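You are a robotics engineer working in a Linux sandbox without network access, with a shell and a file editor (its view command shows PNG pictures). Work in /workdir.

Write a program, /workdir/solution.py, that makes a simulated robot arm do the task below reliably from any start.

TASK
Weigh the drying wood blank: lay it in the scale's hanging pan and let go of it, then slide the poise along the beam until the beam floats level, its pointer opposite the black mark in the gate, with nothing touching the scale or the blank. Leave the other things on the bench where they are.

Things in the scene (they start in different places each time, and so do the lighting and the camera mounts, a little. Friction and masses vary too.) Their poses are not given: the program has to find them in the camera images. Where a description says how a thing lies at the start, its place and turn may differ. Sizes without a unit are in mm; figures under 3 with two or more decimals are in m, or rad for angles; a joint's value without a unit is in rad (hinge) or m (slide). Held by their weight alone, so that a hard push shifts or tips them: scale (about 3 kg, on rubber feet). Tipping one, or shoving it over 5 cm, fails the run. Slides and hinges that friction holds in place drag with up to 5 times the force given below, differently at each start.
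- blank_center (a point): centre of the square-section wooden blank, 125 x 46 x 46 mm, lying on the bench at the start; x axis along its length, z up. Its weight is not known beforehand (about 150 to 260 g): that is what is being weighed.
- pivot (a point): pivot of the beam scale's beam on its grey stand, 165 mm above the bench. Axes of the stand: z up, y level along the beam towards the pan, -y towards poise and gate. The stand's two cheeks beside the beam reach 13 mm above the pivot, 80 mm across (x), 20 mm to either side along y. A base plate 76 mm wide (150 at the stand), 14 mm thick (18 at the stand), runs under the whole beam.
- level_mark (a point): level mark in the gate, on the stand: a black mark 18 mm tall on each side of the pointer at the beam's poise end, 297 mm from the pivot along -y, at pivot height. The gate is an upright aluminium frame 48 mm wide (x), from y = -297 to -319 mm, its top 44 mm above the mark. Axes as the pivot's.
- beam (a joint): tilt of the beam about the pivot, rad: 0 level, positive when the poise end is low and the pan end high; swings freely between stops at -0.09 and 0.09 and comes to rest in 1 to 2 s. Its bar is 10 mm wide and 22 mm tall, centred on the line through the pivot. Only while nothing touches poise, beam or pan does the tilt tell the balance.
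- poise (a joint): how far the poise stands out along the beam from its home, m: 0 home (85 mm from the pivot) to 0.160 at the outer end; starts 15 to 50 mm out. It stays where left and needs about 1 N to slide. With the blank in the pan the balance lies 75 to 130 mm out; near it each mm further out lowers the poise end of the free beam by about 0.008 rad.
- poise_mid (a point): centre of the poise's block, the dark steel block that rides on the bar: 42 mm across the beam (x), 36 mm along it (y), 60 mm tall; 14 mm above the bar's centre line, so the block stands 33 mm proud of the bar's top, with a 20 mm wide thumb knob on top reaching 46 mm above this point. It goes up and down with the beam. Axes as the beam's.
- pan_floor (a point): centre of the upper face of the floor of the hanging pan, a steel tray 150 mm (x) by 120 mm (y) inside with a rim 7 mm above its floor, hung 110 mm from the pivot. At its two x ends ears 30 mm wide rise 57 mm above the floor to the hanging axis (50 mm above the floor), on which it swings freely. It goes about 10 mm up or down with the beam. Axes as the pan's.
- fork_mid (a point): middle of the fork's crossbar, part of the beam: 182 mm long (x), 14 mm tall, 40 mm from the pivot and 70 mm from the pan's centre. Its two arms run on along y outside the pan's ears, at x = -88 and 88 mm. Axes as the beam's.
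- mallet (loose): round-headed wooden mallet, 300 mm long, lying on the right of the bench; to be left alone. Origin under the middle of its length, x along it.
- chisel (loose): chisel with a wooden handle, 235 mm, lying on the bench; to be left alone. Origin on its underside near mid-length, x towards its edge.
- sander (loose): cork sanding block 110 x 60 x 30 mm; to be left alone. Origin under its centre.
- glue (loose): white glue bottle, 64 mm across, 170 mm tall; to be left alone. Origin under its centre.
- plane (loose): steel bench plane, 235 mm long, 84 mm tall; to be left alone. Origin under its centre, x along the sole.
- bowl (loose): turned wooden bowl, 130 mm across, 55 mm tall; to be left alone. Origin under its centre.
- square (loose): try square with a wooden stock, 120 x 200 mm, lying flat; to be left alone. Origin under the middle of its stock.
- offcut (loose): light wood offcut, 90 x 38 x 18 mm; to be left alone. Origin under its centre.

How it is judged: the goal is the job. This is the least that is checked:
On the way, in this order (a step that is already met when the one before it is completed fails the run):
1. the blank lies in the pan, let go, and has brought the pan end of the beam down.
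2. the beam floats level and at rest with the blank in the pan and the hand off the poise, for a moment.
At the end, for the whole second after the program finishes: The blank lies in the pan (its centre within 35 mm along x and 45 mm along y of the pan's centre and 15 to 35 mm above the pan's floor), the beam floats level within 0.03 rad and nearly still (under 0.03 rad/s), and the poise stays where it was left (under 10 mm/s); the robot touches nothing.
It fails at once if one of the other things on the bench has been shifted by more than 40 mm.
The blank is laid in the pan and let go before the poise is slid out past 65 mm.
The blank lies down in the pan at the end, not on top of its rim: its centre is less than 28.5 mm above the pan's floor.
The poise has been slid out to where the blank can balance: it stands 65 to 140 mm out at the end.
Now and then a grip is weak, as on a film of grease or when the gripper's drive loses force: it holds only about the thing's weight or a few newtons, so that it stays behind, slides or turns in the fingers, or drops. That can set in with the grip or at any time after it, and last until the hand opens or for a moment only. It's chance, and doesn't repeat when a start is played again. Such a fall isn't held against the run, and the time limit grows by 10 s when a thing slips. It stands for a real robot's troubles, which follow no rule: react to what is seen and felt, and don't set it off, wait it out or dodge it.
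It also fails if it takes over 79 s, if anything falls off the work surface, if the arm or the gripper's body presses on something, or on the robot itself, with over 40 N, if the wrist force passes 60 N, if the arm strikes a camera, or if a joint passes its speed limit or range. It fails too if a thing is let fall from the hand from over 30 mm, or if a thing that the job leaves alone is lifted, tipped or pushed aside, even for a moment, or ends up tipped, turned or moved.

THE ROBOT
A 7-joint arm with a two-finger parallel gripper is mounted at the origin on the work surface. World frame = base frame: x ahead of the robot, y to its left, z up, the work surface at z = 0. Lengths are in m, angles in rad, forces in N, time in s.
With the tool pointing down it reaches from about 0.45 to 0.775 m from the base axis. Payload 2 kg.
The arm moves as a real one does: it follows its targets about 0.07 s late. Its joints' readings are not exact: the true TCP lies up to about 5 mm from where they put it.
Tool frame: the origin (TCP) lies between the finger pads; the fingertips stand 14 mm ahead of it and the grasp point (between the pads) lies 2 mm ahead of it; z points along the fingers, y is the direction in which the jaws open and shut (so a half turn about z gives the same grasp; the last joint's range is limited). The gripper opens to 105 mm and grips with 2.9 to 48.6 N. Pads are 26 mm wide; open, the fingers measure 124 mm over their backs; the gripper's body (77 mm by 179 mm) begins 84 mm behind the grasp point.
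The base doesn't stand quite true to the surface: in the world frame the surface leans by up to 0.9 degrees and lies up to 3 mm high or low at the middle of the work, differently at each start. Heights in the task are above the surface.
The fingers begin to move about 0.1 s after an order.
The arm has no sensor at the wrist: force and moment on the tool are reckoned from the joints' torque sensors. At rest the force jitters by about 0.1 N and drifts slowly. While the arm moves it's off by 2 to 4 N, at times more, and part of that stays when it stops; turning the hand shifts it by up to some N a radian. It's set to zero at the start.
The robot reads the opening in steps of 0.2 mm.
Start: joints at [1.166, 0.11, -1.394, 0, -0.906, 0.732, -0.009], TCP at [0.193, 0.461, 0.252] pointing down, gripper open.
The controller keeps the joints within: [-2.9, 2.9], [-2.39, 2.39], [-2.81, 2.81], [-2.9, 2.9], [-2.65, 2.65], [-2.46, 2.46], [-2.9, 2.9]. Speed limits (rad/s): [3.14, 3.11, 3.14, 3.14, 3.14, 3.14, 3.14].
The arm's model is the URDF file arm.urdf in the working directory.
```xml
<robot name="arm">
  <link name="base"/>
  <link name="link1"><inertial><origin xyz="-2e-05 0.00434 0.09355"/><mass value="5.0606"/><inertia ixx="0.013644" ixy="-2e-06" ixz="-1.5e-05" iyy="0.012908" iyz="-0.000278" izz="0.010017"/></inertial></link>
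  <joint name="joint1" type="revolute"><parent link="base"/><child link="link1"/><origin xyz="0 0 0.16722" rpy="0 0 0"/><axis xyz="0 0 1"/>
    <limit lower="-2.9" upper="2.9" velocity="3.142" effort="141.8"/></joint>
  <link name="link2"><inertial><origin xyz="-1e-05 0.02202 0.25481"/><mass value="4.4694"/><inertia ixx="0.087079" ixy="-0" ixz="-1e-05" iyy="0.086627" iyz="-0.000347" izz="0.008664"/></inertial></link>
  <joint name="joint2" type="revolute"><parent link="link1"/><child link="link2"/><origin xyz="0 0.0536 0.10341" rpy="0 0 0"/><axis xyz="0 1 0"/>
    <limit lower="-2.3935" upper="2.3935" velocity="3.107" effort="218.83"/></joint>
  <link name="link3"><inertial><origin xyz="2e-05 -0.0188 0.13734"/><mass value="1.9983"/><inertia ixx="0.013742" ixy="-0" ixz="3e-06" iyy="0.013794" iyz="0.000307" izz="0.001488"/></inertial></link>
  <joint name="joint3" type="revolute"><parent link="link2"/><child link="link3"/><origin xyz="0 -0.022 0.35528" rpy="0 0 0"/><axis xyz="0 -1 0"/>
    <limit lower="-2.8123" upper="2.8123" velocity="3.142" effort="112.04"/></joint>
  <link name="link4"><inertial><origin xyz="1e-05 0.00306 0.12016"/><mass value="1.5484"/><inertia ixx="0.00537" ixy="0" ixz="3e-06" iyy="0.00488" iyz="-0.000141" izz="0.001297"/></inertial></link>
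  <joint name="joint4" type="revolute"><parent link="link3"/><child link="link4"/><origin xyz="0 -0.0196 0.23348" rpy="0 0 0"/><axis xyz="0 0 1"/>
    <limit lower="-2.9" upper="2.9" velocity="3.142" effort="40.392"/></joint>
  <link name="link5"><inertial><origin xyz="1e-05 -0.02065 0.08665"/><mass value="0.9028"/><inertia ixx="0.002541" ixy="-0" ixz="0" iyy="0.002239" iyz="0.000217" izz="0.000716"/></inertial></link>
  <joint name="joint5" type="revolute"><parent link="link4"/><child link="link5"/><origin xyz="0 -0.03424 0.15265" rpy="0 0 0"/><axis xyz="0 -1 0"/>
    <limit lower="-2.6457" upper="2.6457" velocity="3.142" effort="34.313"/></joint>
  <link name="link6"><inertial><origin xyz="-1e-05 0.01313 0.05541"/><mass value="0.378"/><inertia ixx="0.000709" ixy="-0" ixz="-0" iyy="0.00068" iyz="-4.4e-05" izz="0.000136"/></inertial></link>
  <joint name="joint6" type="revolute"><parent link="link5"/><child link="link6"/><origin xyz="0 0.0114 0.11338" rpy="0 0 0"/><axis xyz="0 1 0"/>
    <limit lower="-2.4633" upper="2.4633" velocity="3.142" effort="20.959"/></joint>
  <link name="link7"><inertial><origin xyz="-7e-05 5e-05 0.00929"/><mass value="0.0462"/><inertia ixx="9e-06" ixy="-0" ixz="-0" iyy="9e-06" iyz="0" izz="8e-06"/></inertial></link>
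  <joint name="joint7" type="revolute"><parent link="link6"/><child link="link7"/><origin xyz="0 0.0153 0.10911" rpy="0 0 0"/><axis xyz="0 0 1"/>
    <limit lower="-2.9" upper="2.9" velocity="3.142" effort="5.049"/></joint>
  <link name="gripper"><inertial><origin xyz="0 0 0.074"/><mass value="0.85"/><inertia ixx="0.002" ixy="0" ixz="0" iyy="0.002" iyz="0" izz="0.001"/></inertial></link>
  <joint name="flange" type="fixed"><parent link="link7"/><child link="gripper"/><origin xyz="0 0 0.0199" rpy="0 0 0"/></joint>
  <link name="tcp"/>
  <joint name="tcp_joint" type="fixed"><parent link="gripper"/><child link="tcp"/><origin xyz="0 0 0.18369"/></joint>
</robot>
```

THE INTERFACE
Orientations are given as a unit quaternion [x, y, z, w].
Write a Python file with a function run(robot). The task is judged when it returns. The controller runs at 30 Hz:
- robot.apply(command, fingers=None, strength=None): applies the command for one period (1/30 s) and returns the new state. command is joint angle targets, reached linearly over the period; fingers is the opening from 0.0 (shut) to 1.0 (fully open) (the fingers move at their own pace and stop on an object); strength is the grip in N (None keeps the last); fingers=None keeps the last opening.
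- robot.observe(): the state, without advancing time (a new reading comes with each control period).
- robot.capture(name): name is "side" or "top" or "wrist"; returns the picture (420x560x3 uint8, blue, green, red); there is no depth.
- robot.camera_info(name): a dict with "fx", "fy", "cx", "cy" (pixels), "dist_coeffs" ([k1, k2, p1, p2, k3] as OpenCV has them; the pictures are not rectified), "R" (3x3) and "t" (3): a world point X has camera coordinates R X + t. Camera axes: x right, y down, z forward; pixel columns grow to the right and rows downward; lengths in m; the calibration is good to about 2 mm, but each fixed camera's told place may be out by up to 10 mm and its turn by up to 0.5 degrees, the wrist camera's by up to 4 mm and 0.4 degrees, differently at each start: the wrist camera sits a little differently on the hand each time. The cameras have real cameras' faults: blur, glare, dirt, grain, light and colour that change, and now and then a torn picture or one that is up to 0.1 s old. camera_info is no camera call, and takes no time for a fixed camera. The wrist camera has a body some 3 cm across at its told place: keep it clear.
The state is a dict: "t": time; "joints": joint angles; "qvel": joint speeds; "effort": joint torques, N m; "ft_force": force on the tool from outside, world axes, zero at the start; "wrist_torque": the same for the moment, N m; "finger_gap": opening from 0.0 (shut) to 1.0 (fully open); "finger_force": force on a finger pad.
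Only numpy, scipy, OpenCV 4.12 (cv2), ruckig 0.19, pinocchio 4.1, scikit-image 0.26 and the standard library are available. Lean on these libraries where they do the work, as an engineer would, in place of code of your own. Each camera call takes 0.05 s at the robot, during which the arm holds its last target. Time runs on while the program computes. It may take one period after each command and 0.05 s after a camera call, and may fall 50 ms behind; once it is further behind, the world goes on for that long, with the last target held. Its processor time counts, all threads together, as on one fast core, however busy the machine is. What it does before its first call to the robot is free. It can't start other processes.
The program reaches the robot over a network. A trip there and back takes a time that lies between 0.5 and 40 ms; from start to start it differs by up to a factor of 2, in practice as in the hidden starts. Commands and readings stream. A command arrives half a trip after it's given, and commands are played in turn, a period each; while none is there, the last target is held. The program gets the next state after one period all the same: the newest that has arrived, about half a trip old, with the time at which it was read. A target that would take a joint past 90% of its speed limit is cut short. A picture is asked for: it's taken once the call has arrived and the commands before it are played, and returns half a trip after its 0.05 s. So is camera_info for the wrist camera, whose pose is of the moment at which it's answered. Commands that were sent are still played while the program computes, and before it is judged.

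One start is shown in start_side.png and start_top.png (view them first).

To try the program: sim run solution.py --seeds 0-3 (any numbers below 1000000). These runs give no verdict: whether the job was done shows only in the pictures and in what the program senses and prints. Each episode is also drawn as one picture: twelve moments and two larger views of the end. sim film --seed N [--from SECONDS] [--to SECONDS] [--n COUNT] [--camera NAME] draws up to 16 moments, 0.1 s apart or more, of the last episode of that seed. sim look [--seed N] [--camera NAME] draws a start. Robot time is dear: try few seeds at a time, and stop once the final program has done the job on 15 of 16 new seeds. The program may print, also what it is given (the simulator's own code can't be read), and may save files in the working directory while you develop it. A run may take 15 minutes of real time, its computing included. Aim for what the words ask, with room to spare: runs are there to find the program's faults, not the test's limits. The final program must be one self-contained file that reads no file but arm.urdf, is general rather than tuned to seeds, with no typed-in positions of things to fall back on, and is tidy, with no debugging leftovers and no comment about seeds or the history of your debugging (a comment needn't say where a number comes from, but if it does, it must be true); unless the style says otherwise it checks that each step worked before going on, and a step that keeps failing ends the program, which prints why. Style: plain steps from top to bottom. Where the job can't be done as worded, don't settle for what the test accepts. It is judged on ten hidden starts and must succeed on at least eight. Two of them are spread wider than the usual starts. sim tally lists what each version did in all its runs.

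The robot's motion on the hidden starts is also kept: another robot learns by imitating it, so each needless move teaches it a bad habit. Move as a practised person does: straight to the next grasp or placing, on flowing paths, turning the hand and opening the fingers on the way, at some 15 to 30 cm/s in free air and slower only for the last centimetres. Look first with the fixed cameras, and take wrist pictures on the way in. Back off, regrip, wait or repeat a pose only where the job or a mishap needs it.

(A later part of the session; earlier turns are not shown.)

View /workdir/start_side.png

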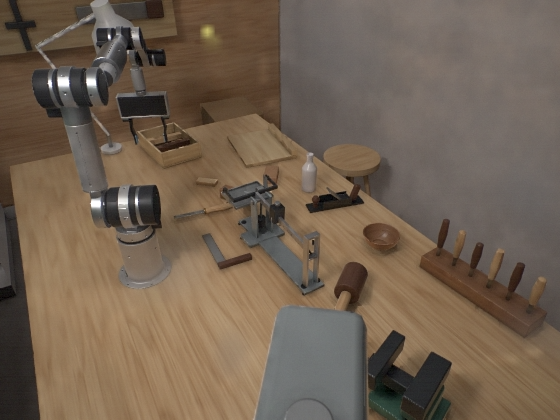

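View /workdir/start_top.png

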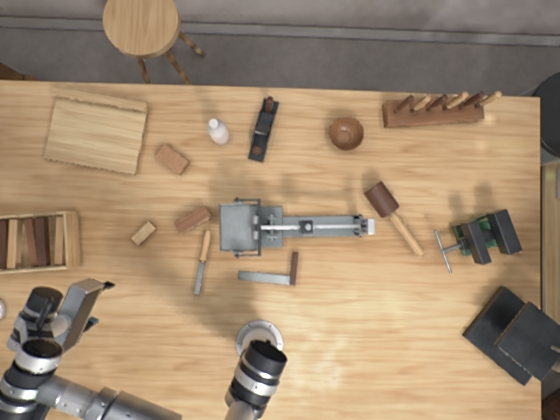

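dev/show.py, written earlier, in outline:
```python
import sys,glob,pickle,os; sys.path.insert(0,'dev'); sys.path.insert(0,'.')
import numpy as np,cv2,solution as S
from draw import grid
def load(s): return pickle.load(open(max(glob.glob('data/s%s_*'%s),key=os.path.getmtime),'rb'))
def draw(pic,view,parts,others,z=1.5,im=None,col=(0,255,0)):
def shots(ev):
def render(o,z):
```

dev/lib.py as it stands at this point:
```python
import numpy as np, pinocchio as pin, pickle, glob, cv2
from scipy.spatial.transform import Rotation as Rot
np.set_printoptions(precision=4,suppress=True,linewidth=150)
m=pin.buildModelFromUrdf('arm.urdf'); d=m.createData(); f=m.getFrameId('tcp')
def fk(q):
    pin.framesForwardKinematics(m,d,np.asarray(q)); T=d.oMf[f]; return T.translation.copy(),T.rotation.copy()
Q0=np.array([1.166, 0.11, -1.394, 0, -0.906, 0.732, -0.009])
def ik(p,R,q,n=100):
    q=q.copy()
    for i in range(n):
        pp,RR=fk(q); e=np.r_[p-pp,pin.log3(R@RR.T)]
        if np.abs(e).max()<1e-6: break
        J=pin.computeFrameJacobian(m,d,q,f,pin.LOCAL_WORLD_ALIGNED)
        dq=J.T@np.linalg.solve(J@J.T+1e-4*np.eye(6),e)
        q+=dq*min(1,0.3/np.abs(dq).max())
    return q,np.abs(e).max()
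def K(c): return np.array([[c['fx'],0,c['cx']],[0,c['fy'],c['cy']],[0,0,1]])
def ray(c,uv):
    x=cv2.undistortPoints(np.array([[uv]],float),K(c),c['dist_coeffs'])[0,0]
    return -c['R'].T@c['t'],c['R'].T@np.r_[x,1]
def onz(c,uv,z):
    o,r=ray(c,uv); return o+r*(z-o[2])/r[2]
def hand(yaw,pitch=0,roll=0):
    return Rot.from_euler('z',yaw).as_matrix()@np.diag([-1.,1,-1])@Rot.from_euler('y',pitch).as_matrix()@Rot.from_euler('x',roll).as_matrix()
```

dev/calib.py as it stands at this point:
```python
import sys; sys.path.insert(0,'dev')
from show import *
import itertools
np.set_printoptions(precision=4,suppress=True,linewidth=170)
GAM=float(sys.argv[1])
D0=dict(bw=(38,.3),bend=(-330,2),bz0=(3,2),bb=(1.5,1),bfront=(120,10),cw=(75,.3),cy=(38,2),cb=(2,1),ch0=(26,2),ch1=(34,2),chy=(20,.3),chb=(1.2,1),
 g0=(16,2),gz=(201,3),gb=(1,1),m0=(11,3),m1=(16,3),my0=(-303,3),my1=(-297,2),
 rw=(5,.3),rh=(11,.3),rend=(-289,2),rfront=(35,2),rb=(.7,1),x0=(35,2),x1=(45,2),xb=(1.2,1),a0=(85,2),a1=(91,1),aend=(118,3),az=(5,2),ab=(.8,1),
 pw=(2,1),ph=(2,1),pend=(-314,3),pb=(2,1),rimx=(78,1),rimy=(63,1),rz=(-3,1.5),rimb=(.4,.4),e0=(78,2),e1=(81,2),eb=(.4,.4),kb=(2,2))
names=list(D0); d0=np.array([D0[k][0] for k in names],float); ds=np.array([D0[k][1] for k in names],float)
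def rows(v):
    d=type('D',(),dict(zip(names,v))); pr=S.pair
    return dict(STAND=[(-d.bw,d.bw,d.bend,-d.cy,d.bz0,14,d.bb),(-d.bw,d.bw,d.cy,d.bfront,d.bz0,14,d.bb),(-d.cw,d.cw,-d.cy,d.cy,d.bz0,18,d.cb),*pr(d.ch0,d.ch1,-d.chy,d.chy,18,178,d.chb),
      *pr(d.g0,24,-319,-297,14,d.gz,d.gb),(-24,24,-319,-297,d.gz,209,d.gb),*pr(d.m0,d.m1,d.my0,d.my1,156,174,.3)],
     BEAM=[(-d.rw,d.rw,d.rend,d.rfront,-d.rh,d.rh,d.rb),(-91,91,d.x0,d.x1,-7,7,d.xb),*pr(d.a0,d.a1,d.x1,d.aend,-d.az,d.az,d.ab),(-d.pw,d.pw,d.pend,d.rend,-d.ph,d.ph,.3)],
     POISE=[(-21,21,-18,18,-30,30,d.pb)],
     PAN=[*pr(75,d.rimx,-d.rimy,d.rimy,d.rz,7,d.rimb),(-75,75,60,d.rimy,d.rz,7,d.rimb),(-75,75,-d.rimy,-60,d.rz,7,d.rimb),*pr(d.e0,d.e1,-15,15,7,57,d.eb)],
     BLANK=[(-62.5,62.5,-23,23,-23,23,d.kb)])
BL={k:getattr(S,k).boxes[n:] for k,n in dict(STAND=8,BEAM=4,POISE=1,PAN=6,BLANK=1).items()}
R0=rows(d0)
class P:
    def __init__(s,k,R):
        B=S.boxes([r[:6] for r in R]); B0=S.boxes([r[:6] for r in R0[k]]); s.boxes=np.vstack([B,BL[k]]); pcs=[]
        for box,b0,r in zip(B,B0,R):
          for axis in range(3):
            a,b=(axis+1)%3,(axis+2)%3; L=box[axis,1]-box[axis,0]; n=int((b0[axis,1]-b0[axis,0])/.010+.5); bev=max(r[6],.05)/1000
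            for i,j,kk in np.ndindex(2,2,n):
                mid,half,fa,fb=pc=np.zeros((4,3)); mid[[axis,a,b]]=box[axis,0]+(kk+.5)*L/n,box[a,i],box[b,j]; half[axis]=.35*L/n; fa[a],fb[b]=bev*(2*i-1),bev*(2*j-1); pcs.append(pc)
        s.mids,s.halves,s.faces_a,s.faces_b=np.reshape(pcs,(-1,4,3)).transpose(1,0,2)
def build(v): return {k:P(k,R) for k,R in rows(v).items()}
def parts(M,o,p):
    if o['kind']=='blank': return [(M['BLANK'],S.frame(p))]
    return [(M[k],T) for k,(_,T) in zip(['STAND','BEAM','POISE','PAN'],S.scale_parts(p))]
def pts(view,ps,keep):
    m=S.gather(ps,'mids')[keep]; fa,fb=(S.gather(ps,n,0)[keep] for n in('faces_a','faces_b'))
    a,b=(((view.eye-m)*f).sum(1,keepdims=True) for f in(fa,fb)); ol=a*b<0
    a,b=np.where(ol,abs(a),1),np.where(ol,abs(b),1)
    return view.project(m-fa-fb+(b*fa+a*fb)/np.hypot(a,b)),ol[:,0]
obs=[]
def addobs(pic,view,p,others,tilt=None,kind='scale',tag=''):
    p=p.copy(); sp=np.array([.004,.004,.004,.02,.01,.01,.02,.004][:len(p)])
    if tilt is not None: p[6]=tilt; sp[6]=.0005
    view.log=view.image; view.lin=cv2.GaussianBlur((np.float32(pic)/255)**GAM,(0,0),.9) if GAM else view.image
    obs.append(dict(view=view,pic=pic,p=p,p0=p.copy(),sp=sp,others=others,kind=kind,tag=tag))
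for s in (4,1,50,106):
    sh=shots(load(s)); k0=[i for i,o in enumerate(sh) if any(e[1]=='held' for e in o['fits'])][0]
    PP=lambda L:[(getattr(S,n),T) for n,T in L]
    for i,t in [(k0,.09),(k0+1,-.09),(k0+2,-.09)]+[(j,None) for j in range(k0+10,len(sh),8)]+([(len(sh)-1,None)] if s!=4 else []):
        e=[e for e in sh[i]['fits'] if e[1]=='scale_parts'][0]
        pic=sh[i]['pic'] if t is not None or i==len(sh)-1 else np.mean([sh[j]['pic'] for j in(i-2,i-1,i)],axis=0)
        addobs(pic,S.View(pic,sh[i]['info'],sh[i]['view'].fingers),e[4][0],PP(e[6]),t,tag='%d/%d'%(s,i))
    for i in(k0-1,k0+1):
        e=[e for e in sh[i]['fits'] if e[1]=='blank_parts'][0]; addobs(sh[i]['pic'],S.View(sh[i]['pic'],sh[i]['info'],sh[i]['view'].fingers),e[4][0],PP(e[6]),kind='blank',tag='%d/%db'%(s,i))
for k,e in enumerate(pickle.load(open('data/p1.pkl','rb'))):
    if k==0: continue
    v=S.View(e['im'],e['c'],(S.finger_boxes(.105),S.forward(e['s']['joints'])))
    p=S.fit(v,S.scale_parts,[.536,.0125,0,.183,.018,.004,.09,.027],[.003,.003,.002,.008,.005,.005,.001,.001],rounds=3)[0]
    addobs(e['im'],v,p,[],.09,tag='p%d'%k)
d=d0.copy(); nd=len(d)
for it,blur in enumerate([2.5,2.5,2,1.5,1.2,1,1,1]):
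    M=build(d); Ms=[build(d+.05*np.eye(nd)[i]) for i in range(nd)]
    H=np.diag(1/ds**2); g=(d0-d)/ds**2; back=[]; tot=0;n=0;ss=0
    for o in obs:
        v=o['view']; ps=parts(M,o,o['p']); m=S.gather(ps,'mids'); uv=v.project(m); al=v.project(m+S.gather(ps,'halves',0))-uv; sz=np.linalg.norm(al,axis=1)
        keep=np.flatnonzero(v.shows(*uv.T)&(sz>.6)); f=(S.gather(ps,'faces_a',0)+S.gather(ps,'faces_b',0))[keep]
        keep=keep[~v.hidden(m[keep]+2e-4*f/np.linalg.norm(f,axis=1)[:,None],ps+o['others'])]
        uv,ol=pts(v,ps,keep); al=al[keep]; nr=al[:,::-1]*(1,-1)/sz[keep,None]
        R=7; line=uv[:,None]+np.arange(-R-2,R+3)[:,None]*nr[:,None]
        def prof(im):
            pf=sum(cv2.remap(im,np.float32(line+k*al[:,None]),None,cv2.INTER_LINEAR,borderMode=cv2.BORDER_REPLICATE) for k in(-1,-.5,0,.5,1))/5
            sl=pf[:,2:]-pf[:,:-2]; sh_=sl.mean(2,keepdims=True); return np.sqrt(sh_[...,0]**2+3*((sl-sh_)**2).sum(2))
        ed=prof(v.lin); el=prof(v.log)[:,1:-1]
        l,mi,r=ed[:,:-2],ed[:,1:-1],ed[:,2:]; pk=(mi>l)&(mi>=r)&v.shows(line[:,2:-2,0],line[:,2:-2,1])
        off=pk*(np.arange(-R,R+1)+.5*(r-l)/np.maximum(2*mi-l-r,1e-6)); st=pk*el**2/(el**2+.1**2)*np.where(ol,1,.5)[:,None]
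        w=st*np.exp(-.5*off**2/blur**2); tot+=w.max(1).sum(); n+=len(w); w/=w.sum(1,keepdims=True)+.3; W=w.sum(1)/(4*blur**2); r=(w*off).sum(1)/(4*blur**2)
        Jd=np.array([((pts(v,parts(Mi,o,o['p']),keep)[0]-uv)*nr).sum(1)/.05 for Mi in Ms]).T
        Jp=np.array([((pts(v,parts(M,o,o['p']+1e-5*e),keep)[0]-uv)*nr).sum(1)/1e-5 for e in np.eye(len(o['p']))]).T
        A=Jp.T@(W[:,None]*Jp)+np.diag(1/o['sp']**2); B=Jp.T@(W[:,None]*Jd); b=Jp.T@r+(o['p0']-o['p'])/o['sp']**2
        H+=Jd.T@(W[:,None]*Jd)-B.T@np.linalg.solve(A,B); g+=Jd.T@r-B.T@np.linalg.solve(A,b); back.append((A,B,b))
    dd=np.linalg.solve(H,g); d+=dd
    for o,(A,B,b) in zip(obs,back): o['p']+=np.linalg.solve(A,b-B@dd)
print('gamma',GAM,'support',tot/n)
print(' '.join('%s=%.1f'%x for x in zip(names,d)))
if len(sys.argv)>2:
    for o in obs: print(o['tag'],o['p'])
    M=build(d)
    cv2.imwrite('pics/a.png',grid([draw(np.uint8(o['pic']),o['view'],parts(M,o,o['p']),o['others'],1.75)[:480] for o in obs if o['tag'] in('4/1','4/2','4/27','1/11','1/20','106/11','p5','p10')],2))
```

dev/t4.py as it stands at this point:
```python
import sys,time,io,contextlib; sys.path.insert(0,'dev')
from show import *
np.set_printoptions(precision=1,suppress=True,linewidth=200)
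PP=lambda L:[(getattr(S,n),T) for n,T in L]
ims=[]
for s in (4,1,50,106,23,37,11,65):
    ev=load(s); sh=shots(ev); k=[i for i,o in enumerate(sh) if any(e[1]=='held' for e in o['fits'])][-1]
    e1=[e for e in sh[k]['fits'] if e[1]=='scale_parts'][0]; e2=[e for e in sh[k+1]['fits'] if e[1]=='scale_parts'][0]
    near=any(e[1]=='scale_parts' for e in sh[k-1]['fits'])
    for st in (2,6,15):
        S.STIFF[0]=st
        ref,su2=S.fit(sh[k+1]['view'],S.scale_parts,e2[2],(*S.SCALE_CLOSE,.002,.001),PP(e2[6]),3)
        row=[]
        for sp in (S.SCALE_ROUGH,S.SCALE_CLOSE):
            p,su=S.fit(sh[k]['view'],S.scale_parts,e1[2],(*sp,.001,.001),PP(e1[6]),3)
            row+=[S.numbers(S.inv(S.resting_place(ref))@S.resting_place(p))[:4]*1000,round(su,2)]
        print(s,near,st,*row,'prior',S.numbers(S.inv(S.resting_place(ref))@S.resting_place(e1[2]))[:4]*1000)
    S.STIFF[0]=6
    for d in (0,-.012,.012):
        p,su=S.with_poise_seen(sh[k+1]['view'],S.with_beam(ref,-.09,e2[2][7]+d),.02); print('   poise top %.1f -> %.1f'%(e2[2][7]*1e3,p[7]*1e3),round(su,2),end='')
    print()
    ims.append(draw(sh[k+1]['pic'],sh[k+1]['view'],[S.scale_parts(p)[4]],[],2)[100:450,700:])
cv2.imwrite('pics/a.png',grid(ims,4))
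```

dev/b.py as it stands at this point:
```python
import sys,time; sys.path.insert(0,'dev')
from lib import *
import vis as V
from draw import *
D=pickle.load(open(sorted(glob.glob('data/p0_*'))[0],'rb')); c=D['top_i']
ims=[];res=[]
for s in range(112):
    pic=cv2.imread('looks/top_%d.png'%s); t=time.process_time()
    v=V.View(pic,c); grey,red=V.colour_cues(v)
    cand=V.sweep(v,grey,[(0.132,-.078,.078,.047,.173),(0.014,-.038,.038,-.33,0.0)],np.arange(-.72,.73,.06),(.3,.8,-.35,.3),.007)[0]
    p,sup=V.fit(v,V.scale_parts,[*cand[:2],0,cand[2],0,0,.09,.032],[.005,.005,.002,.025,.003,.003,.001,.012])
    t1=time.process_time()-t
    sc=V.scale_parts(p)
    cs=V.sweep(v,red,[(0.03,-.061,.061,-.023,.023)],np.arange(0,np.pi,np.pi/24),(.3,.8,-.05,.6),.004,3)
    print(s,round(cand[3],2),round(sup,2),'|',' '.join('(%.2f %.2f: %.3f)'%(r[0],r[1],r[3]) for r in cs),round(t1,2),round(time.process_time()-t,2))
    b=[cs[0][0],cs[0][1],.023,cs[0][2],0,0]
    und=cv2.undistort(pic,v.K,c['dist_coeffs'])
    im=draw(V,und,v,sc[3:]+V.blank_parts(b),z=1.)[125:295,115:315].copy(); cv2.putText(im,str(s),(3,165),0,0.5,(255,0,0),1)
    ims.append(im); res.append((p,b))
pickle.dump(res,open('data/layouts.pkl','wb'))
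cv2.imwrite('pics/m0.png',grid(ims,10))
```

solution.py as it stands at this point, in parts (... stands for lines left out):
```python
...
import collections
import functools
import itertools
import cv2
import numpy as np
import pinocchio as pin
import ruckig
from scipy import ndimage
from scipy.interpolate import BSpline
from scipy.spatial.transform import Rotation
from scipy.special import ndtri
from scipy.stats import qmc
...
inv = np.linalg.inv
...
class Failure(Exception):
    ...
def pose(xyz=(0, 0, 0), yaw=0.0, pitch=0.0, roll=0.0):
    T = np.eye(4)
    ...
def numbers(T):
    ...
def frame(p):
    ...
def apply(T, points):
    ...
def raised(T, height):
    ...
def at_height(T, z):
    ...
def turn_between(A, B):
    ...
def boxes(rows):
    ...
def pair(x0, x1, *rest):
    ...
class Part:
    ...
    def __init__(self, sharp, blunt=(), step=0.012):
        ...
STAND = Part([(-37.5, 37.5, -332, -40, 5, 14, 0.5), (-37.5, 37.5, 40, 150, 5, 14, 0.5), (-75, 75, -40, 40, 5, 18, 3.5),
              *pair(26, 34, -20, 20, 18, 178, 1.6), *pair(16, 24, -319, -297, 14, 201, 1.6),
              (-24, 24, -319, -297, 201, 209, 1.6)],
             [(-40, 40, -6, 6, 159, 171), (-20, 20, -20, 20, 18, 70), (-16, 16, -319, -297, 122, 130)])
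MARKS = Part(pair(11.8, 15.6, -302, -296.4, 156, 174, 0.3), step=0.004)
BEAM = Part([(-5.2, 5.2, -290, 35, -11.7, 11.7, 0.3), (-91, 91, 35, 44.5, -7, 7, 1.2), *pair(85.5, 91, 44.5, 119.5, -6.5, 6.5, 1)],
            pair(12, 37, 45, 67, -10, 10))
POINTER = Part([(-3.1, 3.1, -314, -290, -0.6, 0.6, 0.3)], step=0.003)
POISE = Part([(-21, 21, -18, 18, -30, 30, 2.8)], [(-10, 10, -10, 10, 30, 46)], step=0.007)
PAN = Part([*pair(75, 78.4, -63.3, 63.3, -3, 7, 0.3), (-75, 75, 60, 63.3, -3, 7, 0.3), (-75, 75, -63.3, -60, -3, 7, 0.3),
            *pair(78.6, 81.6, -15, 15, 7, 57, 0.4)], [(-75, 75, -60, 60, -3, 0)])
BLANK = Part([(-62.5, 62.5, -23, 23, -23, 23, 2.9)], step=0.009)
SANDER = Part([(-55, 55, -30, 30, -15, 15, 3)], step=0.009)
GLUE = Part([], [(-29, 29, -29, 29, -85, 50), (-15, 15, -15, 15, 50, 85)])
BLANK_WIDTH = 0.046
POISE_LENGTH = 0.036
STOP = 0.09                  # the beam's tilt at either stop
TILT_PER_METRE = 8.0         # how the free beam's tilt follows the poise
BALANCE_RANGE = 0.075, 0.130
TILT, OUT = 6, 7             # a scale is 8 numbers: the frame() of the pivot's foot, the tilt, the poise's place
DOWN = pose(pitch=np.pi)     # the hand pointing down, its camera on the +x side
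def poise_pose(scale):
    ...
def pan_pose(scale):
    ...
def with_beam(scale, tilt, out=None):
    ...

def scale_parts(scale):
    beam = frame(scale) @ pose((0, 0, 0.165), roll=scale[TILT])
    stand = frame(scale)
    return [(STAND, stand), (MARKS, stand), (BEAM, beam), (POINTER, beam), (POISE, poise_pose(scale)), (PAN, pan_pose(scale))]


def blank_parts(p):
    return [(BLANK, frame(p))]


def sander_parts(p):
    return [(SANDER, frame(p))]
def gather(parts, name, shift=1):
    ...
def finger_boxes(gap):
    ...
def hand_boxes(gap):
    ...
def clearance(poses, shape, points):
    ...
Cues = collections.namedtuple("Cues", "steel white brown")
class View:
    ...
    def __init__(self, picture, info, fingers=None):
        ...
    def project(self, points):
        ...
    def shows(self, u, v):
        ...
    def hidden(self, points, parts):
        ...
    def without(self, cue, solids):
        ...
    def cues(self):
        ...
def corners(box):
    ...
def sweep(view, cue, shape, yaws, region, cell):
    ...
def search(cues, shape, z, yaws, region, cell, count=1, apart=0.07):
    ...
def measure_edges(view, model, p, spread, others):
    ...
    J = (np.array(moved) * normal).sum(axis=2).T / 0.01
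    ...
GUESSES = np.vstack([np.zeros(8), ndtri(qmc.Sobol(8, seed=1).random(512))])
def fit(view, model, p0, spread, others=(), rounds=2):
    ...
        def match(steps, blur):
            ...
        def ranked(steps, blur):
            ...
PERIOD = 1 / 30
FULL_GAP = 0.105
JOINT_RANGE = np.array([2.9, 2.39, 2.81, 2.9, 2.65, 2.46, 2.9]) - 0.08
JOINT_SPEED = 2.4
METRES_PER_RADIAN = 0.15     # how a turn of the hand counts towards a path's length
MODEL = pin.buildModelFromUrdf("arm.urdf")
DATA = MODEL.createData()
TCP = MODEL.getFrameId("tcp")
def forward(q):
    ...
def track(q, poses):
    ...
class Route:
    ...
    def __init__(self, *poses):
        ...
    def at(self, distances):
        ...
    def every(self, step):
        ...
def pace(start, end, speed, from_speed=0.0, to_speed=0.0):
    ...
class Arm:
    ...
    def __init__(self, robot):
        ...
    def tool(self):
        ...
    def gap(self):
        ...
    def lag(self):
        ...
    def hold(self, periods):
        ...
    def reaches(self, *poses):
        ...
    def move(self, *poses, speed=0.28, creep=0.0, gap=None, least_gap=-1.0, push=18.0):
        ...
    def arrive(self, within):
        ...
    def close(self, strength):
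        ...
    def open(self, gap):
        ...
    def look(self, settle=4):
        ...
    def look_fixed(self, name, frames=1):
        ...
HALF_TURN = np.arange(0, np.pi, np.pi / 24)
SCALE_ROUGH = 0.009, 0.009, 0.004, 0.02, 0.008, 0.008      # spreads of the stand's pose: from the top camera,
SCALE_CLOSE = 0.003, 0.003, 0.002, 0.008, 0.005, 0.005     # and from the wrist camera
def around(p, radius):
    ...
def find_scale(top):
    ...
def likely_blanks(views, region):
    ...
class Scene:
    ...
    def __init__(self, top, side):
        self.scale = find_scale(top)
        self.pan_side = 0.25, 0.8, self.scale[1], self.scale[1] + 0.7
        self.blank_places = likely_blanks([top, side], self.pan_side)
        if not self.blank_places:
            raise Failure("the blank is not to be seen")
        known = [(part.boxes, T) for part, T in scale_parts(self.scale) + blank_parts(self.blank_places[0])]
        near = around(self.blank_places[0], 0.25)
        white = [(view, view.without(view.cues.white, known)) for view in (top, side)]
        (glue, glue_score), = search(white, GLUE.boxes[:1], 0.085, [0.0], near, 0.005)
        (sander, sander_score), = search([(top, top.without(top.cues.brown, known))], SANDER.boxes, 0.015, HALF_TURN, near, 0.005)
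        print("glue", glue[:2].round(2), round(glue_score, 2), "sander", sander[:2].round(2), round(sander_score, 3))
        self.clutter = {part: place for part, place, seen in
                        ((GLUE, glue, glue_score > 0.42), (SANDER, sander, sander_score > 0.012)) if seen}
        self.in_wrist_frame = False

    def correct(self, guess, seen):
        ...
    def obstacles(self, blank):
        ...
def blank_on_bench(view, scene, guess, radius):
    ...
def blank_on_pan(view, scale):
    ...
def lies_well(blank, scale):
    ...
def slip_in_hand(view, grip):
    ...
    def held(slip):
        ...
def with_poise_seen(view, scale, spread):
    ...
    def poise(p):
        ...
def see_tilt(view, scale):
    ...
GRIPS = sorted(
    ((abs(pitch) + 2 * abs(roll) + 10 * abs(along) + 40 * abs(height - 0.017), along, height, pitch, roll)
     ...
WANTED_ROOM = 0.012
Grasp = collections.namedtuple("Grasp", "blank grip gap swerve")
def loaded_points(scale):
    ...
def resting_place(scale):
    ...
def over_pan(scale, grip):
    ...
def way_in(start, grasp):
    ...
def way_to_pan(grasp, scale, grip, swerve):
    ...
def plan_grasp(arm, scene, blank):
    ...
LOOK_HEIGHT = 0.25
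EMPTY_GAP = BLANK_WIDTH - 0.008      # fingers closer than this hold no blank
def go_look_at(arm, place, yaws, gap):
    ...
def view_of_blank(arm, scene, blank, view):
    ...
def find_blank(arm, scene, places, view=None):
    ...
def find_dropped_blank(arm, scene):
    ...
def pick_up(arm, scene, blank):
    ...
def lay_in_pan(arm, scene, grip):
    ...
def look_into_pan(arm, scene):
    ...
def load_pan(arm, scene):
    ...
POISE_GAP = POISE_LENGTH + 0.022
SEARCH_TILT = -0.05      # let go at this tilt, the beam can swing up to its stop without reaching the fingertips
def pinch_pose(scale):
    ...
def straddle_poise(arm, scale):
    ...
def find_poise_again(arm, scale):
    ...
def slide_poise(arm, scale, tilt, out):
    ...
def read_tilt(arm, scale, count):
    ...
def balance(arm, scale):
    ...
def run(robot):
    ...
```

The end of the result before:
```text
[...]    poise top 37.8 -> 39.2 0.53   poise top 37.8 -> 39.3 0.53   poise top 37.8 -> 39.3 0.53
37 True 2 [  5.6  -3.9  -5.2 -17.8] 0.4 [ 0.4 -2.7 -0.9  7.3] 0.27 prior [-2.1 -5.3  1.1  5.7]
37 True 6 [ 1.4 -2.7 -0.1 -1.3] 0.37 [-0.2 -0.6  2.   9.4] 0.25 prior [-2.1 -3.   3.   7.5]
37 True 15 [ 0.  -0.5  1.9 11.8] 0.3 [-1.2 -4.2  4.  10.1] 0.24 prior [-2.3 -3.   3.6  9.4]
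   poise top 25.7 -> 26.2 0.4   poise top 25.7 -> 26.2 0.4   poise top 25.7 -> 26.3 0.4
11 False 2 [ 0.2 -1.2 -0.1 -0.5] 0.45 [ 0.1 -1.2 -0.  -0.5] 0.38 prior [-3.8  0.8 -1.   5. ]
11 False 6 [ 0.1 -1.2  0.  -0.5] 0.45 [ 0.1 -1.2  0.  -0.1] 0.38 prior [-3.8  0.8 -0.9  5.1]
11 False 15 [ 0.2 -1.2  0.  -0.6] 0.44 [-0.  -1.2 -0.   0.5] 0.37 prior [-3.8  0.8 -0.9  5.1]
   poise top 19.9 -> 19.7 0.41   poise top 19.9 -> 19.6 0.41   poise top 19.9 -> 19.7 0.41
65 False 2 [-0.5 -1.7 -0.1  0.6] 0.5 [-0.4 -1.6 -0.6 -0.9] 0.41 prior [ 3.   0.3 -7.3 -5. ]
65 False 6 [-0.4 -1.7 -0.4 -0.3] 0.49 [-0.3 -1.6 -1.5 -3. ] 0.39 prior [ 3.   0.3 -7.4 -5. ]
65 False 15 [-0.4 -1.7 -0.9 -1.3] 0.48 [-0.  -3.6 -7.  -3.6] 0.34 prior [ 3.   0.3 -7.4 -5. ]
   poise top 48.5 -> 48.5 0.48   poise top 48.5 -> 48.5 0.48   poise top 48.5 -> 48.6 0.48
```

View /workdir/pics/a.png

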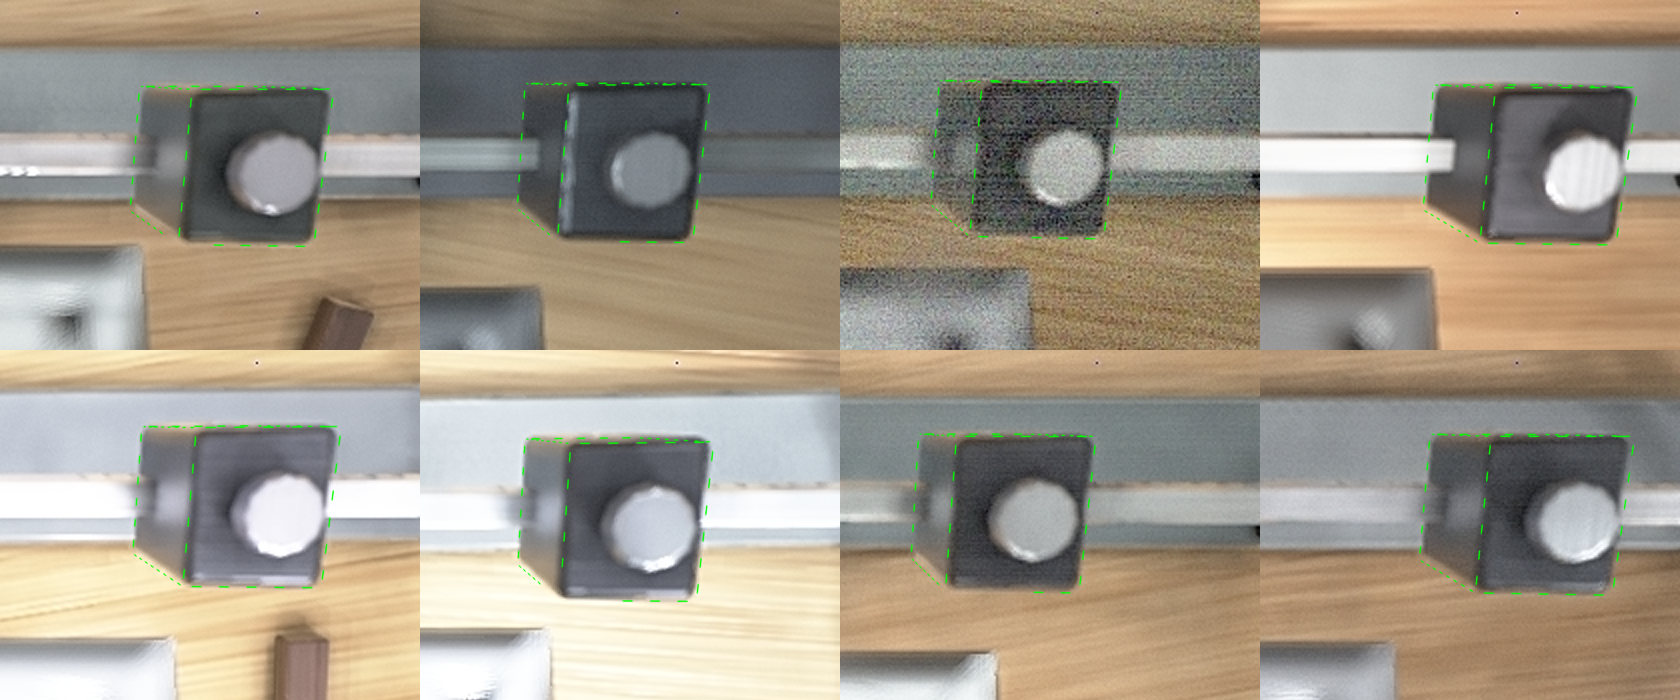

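```bash
cd /workdir; sed -i 's/^STIFF=\[2\]$//; s/STIFF\[0\]/5/' solution.py; python3 - <<'E'
s=open('dev/calib.py').read()
s=s.replace("rh=(11,.3)","rh=(11,.6),rl=(-11,.6),pz=(0,2),mz=(0,.3)").replace("-d.rh,d.rh,d.rb","d.rl,d.rh,d.rb").replace("-d.ph,d.ph,.3","d.pz-d.ph,d.pz+d.ph,.3").replace("156,174,.3","156+d.mz,174+d.mz,.3")
s=s.replace("pw=(2,1),ph=(2,1)","pw=(2.5,1),ph=(1.5,1)").replace("bfront=(120,10)","bfront=(150,10)").replace("m0=(11,3)","m0=(11.8,2)").replace("my0=(-303,3)","my0=(-302,2)").replace("bend=(-330,2)","bend=(-332,2)").replace("cy=(38,2)","cy=(40,2)").replace("rend=(-289,2)","rend=(-290,2)")
s=s.replace("zip(['STAND','BEAM','POISE','PAN'],S.scale_parts(p))","zip(['STAND','BEAM','POISE','PAN'],[S.scale_parts(p)[i] for i in(0,2,4,5)])")
s=s.replace("n=int((b0[axis,1]-b0[axis,0])/.010+.5)","n=int((b0[axis,1]-b0[axis,0])/(.010 if r[6]!=.3 else .004)+.5)")
a=s.index("for s in (4,1,50,106):");b=s.index("for k,e in enumerate(pickle")
s=s[:a]+'''for s in (4,1,50,106,23,37,11,65):
    sh=shots(load(s)); k0=[i for i,o in enumerate(sh) if any(e[1]=='held' for e in o['fits'])][-1]
    PP=lambda L:[(getattr(S,n),T) for n,T in L]
    outs=[sh[j]['fits'][0][2][7] for j in range(k0+2,len(sh))]
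    ends=[k0+2+j for j in range(len(outs)) if j==len(outs)-1 or outs[j+1]!=outs[j]]
    stop={(4,0):-.09,(4,1):.09,(1,0):-.09,(1,1):-.09,(50,0):-.09,(50,1):-.09,(106,0):-.09,(37,0):-.09,(11,0):.09}
    for i,t in [(k0,.09),(k0+1,-.09)]+[(j,stop.get((s,n))) for n,j in enumerate(ends)]:
        e=[e for e in sh[i]['fits'] if e[1]=='scale_parts'][0]; p=e[4][0].copy()
        if s==37 and i==k0+1: p[7]=.026
        addobs(sh[i]['pic'],sh[i]['view'],p,PP(e[6]),t,tag='%d/%d %s'%(s,i,t))
'''+s[b:]
s=s.replace("if len(sys.argv)>2:","for o in obs:\n    if 'None' in o['tag']: print(o['tag'],o['p0'][6].round(4),o['p'][6:])\nif len(sys.argv)>2:")
open('dev/calib2.py','w').write(s)
E
cat > dev/rank2.py <<'E'
import sys,time; sys.path.insert(0,'dev')
from show import *
import lib
D=pickle.load(open(sorted(glob.glob('data/p0_*'))[0],'rb')); c=D['top_i']
L=pickle.load(open('data/layouts.pkl','rb')); T=[np.array(b[:2]) for p,b in L]
for s,uv in {11:(188.5,238),65:(207,238),76:(146.5,227)}.items(): T[s]=lib.onz(c,uv,.03)[:2]
def rep(s,views,y0,truth):
    F=[f for f in S.search([(v,v.cues.brown) for v in views],S.BLANK.boxes,.023,S.HALF_TURN,(.25,.8,y0,y0+.7),.005,6) if .36<np.hypot(*f[0][:2])<.82][:3]
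    if F[1][1]>.7*F[0][1] or np.linalg.norm(F[0][0][:2]-truth)>.04:
        v=views[0]; out=[]
        for p,sc in F:
            b=S.search([(v,v.cues.brown)],S.BLANK.boxes,.023,S.HALF_TURN,S.around(p,.015),.003)[0][1]; a=S.search([(v,v.cues.brown)],S.SANDER.boxes,.015,S.HALF_TURN,S.around(p,.015),.003)[0][1]
            out.append('%s%.3f ratio %.2f'%('*' if np.linalg.norm(p[:2]-truth)<.04 else ' ',sc,b/a))
        print(s,' | '.join(out))
for s in range(112): rep(s,[S.View(cv2.imread('looks/top_%d.png'%s),c)],L[s][0][1],T[s])
print('two cameras')
for s in (4,1,50,106,23,37,11,65):
    ev=load(s); b=[e for e in ev if e[0]=='fit' and e[1]=='blank_parts' and e[2][2]<.06][-1][4][0]
    rep(s,[S.View(*x) for x in fixed(ev)],L[s][0][1],b[:2])
E
export OMP_NUM_THREADS=1; python3 dev/calib2.py 0 > dev/c0.txt 2>&1 & python3 dev/rank2.py; wait; cat dev/c0.txt
```

```text
1  0.076 ratio 1.04 | *0.068 ratio 1.17 |  0.062 ratio 1.18
2 *0.063 ratio 1.23 |  0.047 ratio 0.80 |  0.027 ratio 0.96
3 *0.059 ratio 1.20 |  0.044 ratio 0.84 |  0.037 ratio 1.46
11  0.028 ratio 1.10 |  0.024 ratio 1.04 |  0.022 ratio 1.24
18 *0.066 ratio 1.06 |  0.053 ratio 0.74 |  0.033 ratio 1.09
19 *0.032 ratio 1.20 |  0.024 ratio 1.10 |  0.019 ratio 1.20
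20 *0.059 ratio 1.05 |  0.048 ratio 0.75 |  0.029 ratio 1.13
37 *0.060 ratio 1.34 |  0.044 ratio 0.77 |  0.025 ratio 1.38
50  0.051 ratio 0.68 | *0.049 ratio 1.04 |  0.023 ratio 1.21
56 *0.088 ratio 0.97 |  0.076 ratio 0.76 |  0.048 ratio 1.03
64 *0.069 ratio 1.01 |  0.058 ratio 1.13 |  0.053 ratio 0.90
65  0.033 ratio 1.08 | *0.033 ratio 1.25 |  0.033 ratio 0.95
69 *0.050 ratio 1.28 |  0.037 ratio 1.01 |  0.035 ratio 1.05
72 *0.111 ratio 1.31 |  0.091 ratio 0.77 |  0.048 ratio 1.38
76 *0.033 ratio 1.00 |  0.025 ratio 1.21 |  0.025 ratio 1.33
87 *0.046 ratio 1.24 |  0.037 ratio 1.18 |  0.034 ratio 1.12
103 *0.057 ratio 1.15 |  0.047 ratio 0.73 |  0.025 ratio 0.98
two cameras
1 *0.101 ratio 1.19 |  0.077 ratio 1.04 |  0.065 ratio 1.18
50 *0.066 ratio 0.97 |  0.060 ratio 0.70 |  0.032 ratio 0.92
37  0.068 ratio 0.72 | *0.063 ratio 1.35 |  0.043 ratio 0.85
65 *0.059 ratio 1.18 |  0.042 ratio 1.05 |  0.037 ratio 0.98
gamma 0.0 support 0.4435126325841908
bw=37.4 bend=-332.2 bz0=6.5 bb=-0.5 bfront=150.0 cw=74.8 cy=40.0 cb=3.4 ch0=25.7 ch1=34.3 chy=19.7 chb=1.8 g0=16.2 gz=201.5 gb=1.4 m0=11.9 m1=16.0 my0=-301.5 my1=-295.7 rw=5.4 rh=12.0 rl=-11.7 pz=0.2 mz=0.2 rend=-290.2 rfront=35.0 rb=1.0 x0=35.2 x1=44.5 xb=1.3 a0=85.6 a1=91.2 aend=119.4 az=6.1 ab=0.6 pw=2.8 ph=0.4 pend=-311.5 pb=3.0 rimx=78.5 rimy=63.4 rz=-3.1 rimb=0.0 e0=78.7 e1=81.8 eb=0.4 kb=2.0
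4/19 None -0.0503 [-0.034   0.0832]
4/27 None 0.0043 [0.0112 0.0894]
1/20 None 0.0069 [0.0102 0.1184]
50/21 None -0.0447 [-0.0551  0.1218]
50/29 None 0.0069 [-0.0026  0.1274]
50/37 None -0.0296 [-0.0352  0.1255]
50/46 None 0.0023 [-0.0033  0.1289]
106/11 None -0.0809 [-0.0758  0.1025]
106/19 None 0.0655 [0.0743 0.1213]
106/27 None 0.0188 [0.0287 0.1131]
106/36 None -0.0099 [0.0085 0.1116]
23/11 None 0.0444 [0.0446 0.1019]
23/18 None -0.0063 [-0.0055  0.0972]
37/19 None -0.0019 [-0.0032  0.1204]
11/17 None -0.0764 [-0.0763  0.0838]
11/24 None -0.0078 [-0.0078  0.0945]
65/14 None 0.0638 [0.0657 0.1029]
65/22 None 0.003 [0.0049 0.0923]
```

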